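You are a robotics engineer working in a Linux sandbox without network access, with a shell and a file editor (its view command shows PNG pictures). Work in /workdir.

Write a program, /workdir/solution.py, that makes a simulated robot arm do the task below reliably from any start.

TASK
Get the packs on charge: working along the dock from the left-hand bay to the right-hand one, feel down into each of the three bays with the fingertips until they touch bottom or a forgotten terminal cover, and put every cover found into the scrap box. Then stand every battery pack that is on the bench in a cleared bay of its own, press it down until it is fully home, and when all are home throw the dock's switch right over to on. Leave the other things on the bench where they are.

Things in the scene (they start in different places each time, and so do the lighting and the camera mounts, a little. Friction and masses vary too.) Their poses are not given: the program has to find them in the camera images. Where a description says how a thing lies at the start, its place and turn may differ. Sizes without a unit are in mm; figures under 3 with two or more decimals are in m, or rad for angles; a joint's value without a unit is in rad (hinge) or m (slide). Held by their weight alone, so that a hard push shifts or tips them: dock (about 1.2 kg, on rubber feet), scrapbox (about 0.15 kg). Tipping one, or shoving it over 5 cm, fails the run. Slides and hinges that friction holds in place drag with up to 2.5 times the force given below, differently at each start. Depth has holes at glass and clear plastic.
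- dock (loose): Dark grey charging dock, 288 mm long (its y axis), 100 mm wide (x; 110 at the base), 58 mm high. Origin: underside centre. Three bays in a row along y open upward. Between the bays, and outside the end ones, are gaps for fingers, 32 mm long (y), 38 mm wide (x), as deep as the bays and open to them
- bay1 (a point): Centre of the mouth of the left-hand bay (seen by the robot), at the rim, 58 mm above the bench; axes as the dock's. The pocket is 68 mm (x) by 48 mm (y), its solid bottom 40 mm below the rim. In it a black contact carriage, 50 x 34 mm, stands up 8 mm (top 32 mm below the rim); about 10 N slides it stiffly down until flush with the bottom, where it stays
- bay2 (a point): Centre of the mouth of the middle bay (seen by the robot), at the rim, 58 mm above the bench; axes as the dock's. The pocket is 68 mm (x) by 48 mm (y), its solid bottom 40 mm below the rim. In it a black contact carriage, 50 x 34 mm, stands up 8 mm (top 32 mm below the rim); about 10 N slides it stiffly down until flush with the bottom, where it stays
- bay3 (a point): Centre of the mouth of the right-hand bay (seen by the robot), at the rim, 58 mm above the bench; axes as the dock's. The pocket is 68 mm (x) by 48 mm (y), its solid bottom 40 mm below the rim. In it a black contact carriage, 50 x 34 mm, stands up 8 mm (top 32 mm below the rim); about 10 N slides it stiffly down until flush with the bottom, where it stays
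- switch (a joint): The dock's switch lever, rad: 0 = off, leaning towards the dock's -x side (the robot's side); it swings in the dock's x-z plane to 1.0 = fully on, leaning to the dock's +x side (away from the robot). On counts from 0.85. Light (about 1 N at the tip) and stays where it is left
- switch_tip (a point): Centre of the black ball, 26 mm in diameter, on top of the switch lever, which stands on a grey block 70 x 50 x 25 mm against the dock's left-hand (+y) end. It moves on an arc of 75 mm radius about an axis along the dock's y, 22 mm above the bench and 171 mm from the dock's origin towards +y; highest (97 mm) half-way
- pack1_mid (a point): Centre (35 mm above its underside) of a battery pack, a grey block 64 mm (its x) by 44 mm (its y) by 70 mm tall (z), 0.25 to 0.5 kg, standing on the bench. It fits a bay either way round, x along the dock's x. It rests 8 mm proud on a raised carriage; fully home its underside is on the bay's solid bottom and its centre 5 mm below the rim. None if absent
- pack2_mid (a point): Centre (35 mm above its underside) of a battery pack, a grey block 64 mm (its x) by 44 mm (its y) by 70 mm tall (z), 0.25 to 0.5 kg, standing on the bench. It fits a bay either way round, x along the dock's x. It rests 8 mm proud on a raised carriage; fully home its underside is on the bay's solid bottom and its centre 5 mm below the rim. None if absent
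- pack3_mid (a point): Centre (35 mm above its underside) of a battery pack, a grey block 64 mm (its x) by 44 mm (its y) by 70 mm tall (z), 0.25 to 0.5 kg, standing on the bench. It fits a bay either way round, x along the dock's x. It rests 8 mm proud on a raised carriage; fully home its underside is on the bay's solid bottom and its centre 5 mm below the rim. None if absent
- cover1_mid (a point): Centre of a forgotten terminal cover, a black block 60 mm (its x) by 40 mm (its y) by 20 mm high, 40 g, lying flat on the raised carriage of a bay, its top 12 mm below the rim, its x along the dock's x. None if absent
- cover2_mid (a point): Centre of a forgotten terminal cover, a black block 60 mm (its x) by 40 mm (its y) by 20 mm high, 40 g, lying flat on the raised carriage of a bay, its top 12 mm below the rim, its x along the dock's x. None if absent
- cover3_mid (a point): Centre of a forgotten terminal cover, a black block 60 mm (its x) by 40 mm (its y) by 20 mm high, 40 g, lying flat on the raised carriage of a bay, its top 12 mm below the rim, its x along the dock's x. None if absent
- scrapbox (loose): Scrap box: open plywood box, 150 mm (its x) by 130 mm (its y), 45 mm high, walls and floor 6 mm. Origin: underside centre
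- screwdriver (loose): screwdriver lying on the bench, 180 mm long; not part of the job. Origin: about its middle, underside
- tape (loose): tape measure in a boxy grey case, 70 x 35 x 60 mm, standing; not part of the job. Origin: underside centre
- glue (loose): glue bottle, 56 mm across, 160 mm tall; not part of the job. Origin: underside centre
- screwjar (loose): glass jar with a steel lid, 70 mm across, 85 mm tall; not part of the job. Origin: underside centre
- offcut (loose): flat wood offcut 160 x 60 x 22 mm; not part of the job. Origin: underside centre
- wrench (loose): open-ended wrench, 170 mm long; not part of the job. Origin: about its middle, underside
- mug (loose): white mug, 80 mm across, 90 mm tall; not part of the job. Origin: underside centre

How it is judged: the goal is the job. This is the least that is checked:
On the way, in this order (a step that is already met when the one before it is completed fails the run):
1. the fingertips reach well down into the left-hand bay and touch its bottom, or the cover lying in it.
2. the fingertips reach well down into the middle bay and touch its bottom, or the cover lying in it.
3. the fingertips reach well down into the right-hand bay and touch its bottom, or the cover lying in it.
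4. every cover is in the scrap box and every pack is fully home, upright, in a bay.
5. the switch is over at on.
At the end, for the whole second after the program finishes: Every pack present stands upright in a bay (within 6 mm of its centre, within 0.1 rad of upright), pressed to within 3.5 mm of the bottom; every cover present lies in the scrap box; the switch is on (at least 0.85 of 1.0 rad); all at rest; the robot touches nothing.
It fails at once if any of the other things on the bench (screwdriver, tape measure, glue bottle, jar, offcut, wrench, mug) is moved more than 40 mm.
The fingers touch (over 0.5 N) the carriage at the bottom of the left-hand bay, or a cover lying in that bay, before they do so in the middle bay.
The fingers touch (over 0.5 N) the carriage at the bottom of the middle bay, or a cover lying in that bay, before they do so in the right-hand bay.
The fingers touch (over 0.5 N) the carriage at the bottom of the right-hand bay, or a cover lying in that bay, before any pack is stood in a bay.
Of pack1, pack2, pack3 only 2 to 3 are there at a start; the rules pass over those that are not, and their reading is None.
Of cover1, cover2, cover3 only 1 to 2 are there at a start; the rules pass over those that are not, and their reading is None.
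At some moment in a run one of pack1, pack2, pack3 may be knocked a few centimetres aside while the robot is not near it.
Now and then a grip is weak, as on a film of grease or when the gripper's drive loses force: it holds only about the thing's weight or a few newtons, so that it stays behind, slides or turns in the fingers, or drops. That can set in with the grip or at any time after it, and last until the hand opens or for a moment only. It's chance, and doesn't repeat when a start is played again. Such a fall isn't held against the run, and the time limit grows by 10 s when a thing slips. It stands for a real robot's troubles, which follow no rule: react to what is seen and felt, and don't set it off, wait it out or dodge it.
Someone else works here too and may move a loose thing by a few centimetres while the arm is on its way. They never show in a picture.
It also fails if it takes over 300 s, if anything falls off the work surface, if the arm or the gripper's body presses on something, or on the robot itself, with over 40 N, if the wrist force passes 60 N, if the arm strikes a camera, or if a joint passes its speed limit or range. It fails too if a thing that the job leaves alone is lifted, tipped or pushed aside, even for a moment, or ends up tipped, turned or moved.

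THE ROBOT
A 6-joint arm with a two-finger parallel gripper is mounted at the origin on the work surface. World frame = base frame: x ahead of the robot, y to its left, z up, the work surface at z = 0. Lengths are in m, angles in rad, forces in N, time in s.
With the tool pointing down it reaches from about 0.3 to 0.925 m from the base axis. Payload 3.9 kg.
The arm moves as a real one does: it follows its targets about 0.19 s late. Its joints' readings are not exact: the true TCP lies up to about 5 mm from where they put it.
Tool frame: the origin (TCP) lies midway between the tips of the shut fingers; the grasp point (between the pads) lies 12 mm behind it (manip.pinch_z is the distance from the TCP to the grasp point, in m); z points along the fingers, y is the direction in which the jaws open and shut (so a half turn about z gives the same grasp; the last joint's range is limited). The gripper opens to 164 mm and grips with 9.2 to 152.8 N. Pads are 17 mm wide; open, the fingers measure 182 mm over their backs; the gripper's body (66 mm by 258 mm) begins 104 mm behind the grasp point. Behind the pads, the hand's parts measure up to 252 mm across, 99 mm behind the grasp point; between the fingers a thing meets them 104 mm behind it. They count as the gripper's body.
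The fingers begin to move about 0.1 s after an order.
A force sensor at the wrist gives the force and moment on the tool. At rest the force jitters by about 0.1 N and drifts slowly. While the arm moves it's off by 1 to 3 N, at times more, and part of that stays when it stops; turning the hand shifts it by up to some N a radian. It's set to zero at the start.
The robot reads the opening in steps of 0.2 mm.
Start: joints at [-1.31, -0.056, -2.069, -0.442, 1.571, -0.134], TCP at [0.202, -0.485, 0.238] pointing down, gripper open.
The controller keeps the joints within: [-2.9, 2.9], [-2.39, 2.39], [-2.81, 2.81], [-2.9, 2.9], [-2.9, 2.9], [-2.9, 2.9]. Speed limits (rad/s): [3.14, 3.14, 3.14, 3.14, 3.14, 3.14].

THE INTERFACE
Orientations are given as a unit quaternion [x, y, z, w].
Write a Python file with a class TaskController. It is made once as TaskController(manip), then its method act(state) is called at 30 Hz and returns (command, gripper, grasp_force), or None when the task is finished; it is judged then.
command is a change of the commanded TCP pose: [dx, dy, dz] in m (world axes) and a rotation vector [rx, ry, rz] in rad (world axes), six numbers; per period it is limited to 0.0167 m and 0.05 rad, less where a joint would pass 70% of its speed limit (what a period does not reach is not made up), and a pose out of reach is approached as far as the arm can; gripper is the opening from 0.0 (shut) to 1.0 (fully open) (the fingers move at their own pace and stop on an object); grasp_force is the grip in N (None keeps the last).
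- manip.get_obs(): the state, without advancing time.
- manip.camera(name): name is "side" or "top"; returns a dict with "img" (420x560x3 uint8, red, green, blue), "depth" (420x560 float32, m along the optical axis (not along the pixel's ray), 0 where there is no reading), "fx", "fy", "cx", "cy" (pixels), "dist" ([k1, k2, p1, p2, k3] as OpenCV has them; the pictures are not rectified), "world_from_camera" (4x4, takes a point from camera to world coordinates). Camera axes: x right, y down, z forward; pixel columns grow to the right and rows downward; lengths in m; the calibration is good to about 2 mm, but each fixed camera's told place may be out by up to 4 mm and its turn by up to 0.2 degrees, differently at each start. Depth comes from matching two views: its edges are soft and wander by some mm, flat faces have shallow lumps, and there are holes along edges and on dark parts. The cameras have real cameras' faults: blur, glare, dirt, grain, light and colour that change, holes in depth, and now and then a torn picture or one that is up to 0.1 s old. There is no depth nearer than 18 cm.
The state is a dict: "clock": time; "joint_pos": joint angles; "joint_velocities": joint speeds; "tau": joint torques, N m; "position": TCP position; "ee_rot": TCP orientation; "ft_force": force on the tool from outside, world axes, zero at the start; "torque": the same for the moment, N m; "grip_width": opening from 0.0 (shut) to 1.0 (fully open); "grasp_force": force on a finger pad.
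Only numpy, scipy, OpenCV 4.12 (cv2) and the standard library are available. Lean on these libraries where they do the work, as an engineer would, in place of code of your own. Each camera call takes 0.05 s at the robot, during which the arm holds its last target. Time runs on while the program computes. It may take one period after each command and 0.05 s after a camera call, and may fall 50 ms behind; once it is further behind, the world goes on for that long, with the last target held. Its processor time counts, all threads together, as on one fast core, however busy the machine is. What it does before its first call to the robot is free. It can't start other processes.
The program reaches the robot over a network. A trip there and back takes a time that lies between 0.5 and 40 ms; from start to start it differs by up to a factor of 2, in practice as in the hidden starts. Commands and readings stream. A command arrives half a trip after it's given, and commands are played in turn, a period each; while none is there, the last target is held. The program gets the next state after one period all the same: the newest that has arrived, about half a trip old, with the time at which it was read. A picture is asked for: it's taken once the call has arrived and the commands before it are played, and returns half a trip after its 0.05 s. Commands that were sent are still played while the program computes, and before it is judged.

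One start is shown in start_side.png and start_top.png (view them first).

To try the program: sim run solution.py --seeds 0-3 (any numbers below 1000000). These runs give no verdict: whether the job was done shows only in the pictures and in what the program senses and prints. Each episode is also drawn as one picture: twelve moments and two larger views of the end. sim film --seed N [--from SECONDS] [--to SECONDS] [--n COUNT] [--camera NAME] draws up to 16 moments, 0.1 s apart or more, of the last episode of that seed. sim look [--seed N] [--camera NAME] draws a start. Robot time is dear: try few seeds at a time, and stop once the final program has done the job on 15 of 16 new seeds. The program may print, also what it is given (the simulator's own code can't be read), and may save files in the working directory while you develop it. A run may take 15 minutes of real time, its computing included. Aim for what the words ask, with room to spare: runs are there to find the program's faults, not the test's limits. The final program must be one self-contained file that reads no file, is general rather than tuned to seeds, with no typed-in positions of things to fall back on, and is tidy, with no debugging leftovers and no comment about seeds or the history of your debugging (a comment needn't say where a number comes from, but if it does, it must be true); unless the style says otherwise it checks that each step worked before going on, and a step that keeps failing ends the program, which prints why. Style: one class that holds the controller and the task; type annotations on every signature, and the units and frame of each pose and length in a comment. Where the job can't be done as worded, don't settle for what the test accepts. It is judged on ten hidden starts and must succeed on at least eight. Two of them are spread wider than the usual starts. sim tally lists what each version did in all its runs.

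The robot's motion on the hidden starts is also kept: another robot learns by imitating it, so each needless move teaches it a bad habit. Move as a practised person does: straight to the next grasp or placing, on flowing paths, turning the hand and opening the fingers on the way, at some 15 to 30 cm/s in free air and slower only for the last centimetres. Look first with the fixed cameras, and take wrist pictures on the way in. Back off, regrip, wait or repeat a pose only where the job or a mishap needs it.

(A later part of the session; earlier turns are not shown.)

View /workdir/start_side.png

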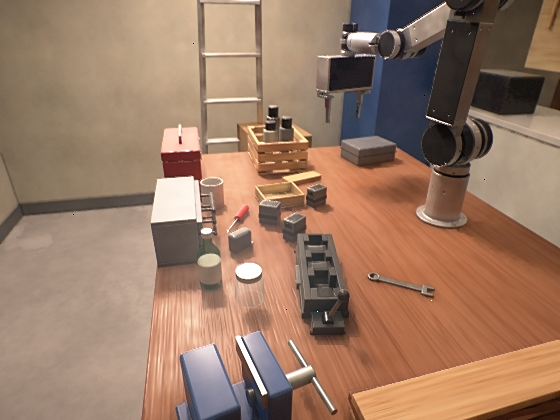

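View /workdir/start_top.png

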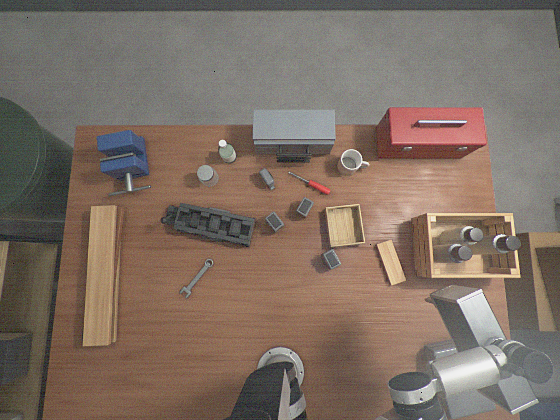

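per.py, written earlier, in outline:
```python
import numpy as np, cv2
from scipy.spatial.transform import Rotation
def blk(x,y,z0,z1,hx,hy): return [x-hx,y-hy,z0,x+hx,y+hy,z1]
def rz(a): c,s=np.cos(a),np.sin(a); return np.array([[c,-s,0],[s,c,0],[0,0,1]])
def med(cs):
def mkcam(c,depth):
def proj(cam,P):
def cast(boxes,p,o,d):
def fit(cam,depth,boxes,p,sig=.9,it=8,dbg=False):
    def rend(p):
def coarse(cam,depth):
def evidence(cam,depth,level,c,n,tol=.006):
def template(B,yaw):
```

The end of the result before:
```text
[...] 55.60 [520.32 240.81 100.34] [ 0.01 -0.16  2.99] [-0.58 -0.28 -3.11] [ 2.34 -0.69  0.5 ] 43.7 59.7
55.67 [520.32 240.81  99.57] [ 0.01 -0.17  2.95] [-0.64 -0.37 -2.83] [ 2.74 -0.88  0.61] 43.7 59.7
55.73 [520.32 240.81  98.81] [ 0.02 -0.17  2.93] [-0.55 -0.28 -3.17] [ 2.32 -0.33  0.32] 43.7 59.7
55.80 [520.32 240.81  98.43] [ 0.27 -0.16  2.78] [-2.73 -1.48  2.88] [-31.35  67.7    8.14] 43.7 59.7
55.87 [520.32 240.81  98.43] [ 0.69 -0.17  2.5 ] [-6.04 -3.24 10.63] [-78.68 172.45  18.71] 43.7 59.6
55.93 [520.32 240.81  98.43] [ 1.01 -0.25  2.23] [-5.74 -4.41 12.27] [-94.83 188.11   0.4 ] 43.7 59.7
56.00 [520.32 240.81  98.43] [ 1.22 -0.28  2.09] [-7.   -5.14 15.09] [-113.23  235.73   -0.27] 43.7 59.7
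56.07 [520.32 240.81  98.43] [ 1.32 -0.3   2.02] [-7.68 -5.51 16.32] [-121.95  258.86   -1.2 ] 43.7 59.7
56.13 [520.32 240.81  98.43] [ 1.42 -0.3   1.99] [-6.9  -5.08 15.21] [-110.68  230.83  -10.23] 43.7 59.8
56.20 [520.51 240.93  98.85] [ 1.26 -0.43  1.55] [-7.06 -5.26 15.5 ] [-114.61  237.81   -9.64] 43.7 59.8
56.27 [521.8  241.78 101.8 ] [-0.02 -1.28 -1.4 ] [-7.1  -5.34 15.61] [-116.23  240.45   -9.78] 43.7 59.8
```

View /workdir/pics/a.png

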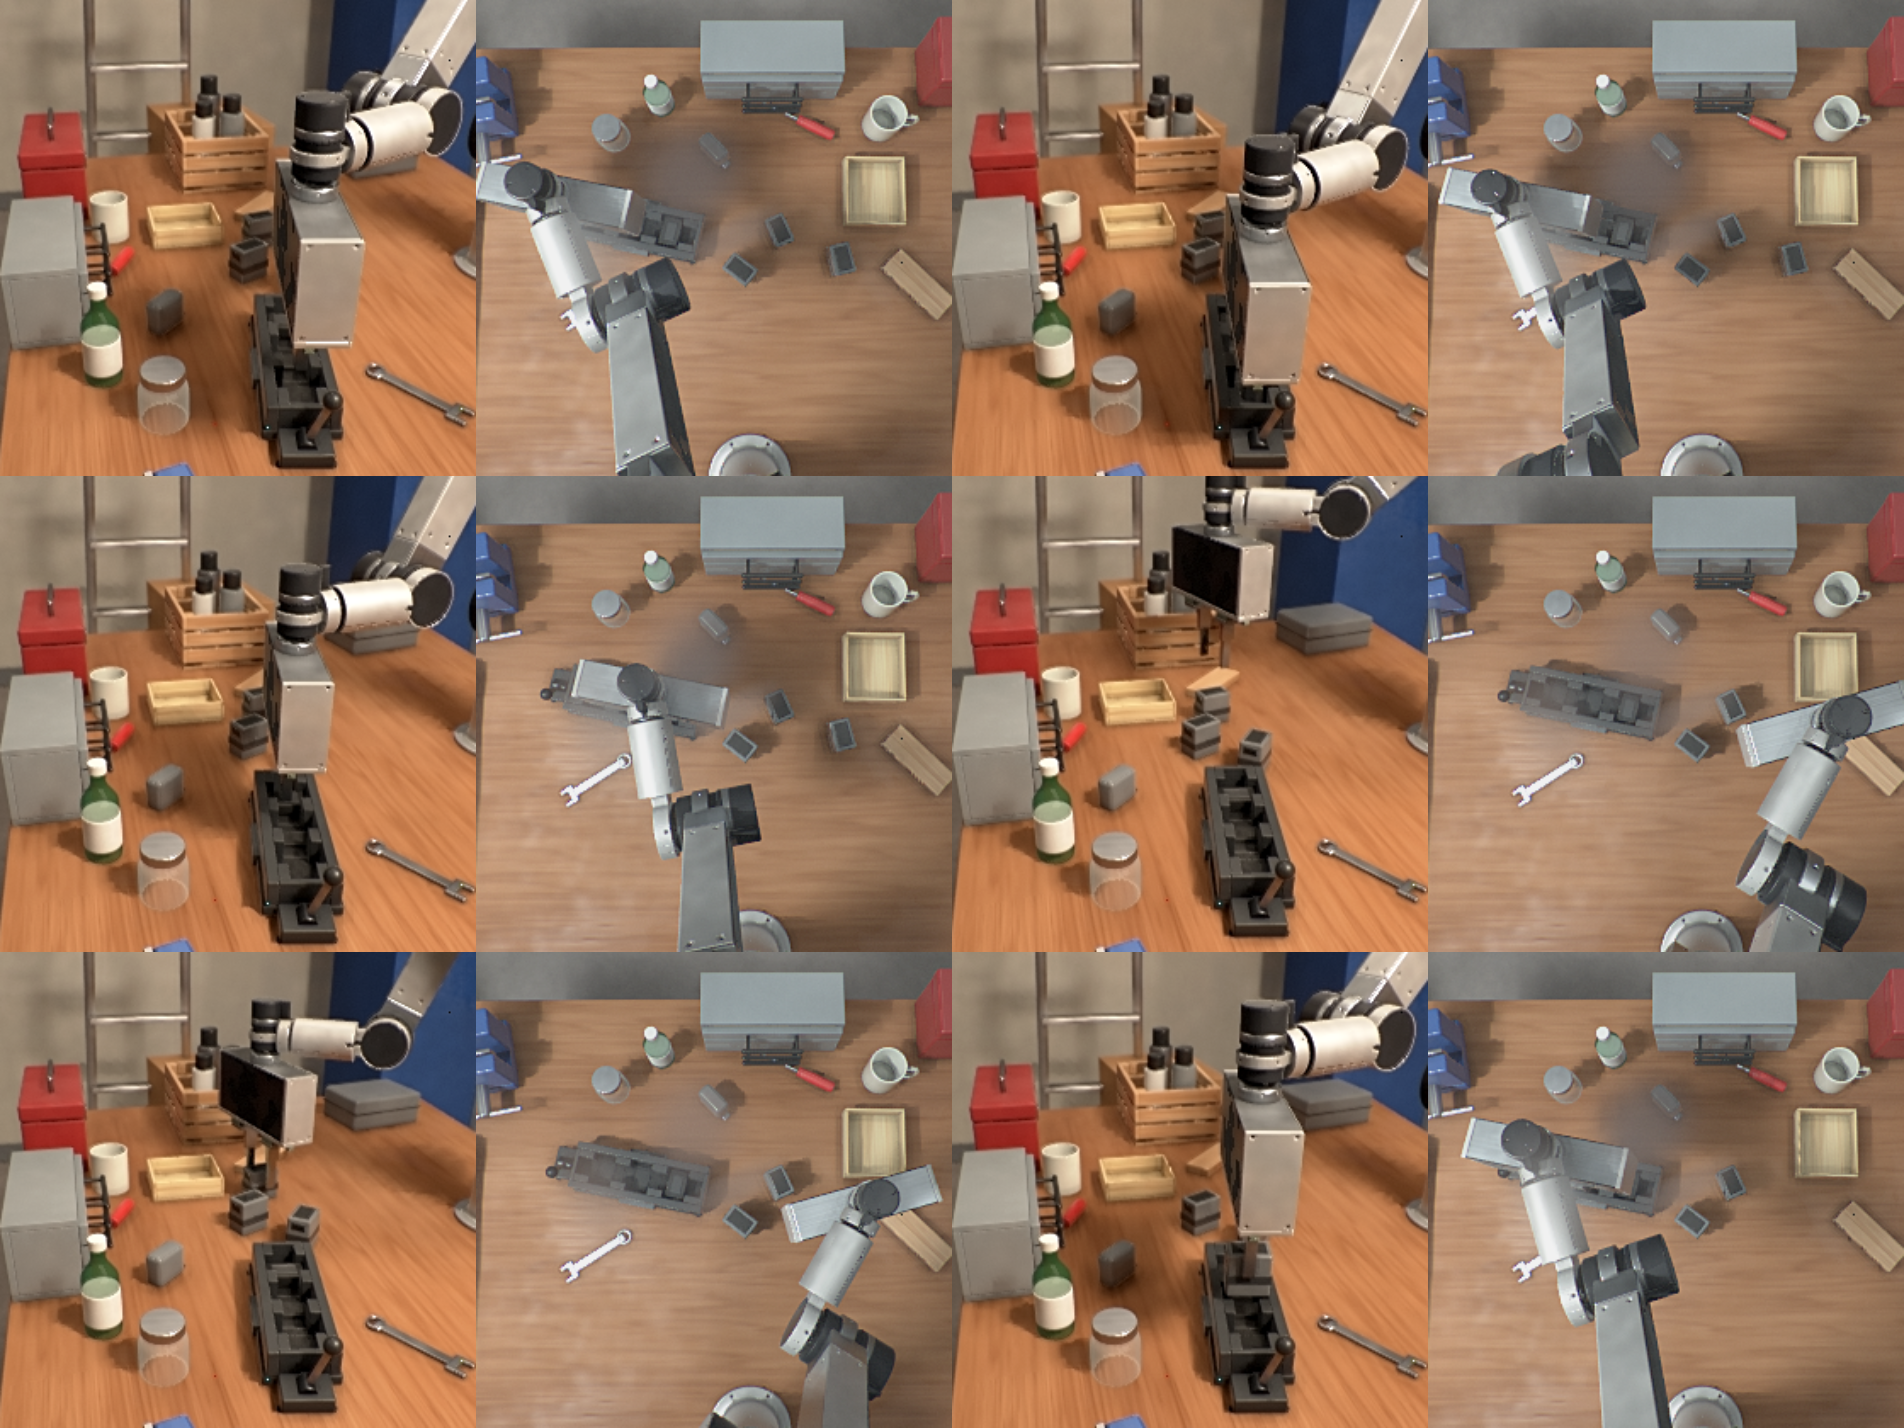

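```bash
cd /workdir; cat > t3.py <<'E'
from per import *
import pickle
np.set_printoptions(precision=1,suppress=True,linewidth=200)
im=np.full((900,1800,3),255,'u1')
for f in('530','572'):
  log,pics,info=pickle.load(open('data/e_%s.pkl'%f,'rb')); d=info['first']
  cam={k:mkcam(d[k][0],med(d[k])) for k in d}
  for tag in dict.fromkeys(l[0] for l in log):
    L=[l[3] for l in log if l[0]==tag]
    if tag[:1] in('x','y','r','b'):
      F=np.array([s['ft_force'] for s in L]);T=np.array([s['torque'] for s in L])
      n=np.linalg.norm(F-F[20],axis=1); n[:20]=0; k=np.argmax(n>2.5); R=rz(info['dock'][3]); F=(F-F[k-9:k-3].mean(0))@R;T=(T-T[k-9:k-3].mean(0))@R
      out=[]
      for j in((k,k+1,k+2,k+8) if tag[0]=='r' else (k+8,)):
        if j>=len(F): continue
        f_,t=F[j],T[j]; LL=.278+(.039 if tag[0]=='r' else 0)
        out+=[f_, np.array([-LL*f_[0]-t[1],t[0]-LL*f_[1]])/f_[2]*1e3 if tag[0] in'rb' else '%.1f'%(1e3*(t[0]*f_[1]-t[1]*f_[0])/(f_[0]**2+f_[1]**2))]
      print(tag,*out)
  for tag,st,s,t in pics:
    R=Rotation.from_quat(st['ee_rot']).as_matrix()@np.diag([1,-1,-1])
    for k,c,col in(('side',s,(0,0,255)),('top',t,(255,0,0))):
      P=((cam[k]['rays']*c['depth'][...,None]+cam[k]['o']).reshape(-1,3)-st['position'])@R*1e3
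      P=P[(abs(P[:,0])<70)&(abs(P[:,1])<160)&(P[:,2]>-50)&(P[:,2]<300)]
      if f=='530':
        im[(850-P[:,2]*2.5).astype(int).clip(0,899),(200+P[:,0]*2.5).astype(int)]=col
        im[(850-P[:,2]*2.5).astype(int).clip(0,899),(850+P[:,1]*2.5).astype(int)]=col
        Q=P[(P[:,2]>120)&(P[:,2]<240)]; im[(450-Q[:,1]*2.5).astype(int),(1550+Q[:,0]*2.5).astype(int)]=col
      Q=P[(abs(P[:,0])<22)&(abs(P[:,1])<110)&(abs(P[:,1])>60)&(P[:,2]>180)]
      if k=='top': print('   top z %.1f'%np.median(Q[:,2]),end='')
  print()
for z in range(0,301,50): cv2.line(im,(0,850-int(z*2.5)),(1280,850-int(z*2.5)),(0,150,0))
cv2.imwrite('pics/a.png',im)
E
python t3.py
```

View /workdir/pics/a.png

```text
bay0.08 [-5.1 -4.1  9.7] [1.5 2.7]
x0.08 1 [-6.8 -1.8  5.5] 273.2
x0.08 -1 [ 3.9  0.4 -2.1] 259.1
y0.08 1 [-2.2 -6.   3.7] 272.5
y0.08 -1 [ 0.5  4.5 -2.1] 259.9
bay0 [-0.4 -0.8  0.2] [651.3 804.7]
bay-0.08 [ 0.5 -2.2 -0.3] [  419.5 -1378.9]
x-0.08 1 [-6.5 -0.3  5.7] 274.5
x-0.08 -1 [ 3.6  0.6 -2.7] 268.1
y-0.08 1 [-1.8 -7.7  3.6] 256.1
y-0.08 -1 [ 0.5  4.5 -1. ] 281.0
rim 0.008 0 [-1.6 -0.9  3.7] [23.8 23.3] [-6.3 -4.1 12.6] [12.7  8.6] [-7.2 -4.5 15.6] [15.1  8.2] [-11.4  -7.5  24.2] [16.  16.2]
rim 0 0.008 [-1.3 -0.8  3.1] [37.8 46.7] [-4.1 -3.9 10.8] [10.1 19.9] [-6.3 -5.5 15.3] [ 9.9 18.1] [-11.8  -9.3  27.6] [14.  17.5]
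rim -0.008 -0.008 [-1.8 -1.6  5.9] [-4.9  8.3] [-3.3 -2.7  9.9] [-1.6  3.5] [-4.7 -4.  13.7] [-3.3  9.7] [-5.8 -6.6 19.3] [-22.7  17.6]
   top z 250.7   top z 250.2   top z 251.0   top z 250.7   top z 250.8   top z 251.0   top z 250.9   top z 250.7   top z 250.3   top z 251.1   top z 251.4   top z 249.4
bay0.08 [-0.2  0.2 -0.4] [-134.1  180. ]
x0.08 1 [-11.2  -2.1   9. ] 268.3
x0.08 -1 [ 4.1  0.1 -3. ] 289.8
y0.08 1 [-3.1 -7.   3.9] 268.5
y0.08 -1 [ 1.2  5.2 -1.5] 286.4
bay0 [-6.1 -0.6  9.4] [7.  0.8]
bay-0.08 [-0.1 -1.2 -0.5] [ -51.6 -437.9]
x-0.08 1 [-10.3   0.2   8.4] 264.8
x-0.08 -1 [ 3.8  0.2 -3.1] 283.3
y-0.08 1 [-0.9 -6.3  0.9] 275.7
y-0.08 -1 [-0.2  6.9  0.5] 261.7
rim 0.008 0 [-3.9 -1.   8.1] [12.4 19.7] [-7.3 -1.3 13.2] [16.7 11.3] [-9.3 -2.1 17.3] [10.6 17.4] [-11.8  -2.9  24.4] [ 0.8 16.7]
rim 0 0.008 [-1.3 -0.4  2.5] [34.  37.2] [-5.5 -1.9 10.4] [ 1.3 10.5] [-8.6 -3.1 15.5] [ 6.7 15.9] [-12.1  -4.8  23.5] [ 5.4 17.9]
rim -0.008 -0.008 [-1.7 -0.8  3.1] [55.4 68. ] [-7.2 -1.8 12.4] [21.4 27. ] [-10.1  -2.1  16.5] [20.5 20.2] [-14.   -2.8  25.5] [11.2 15.3]
   top z 250.4   top z 249.3   top z 250.3   top z 250.7   top z 250.8   top z 250.7   top z 250.9   top z 250.9   top z 250.3   top z 251.6   top z 251.7   top z 249.4
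```

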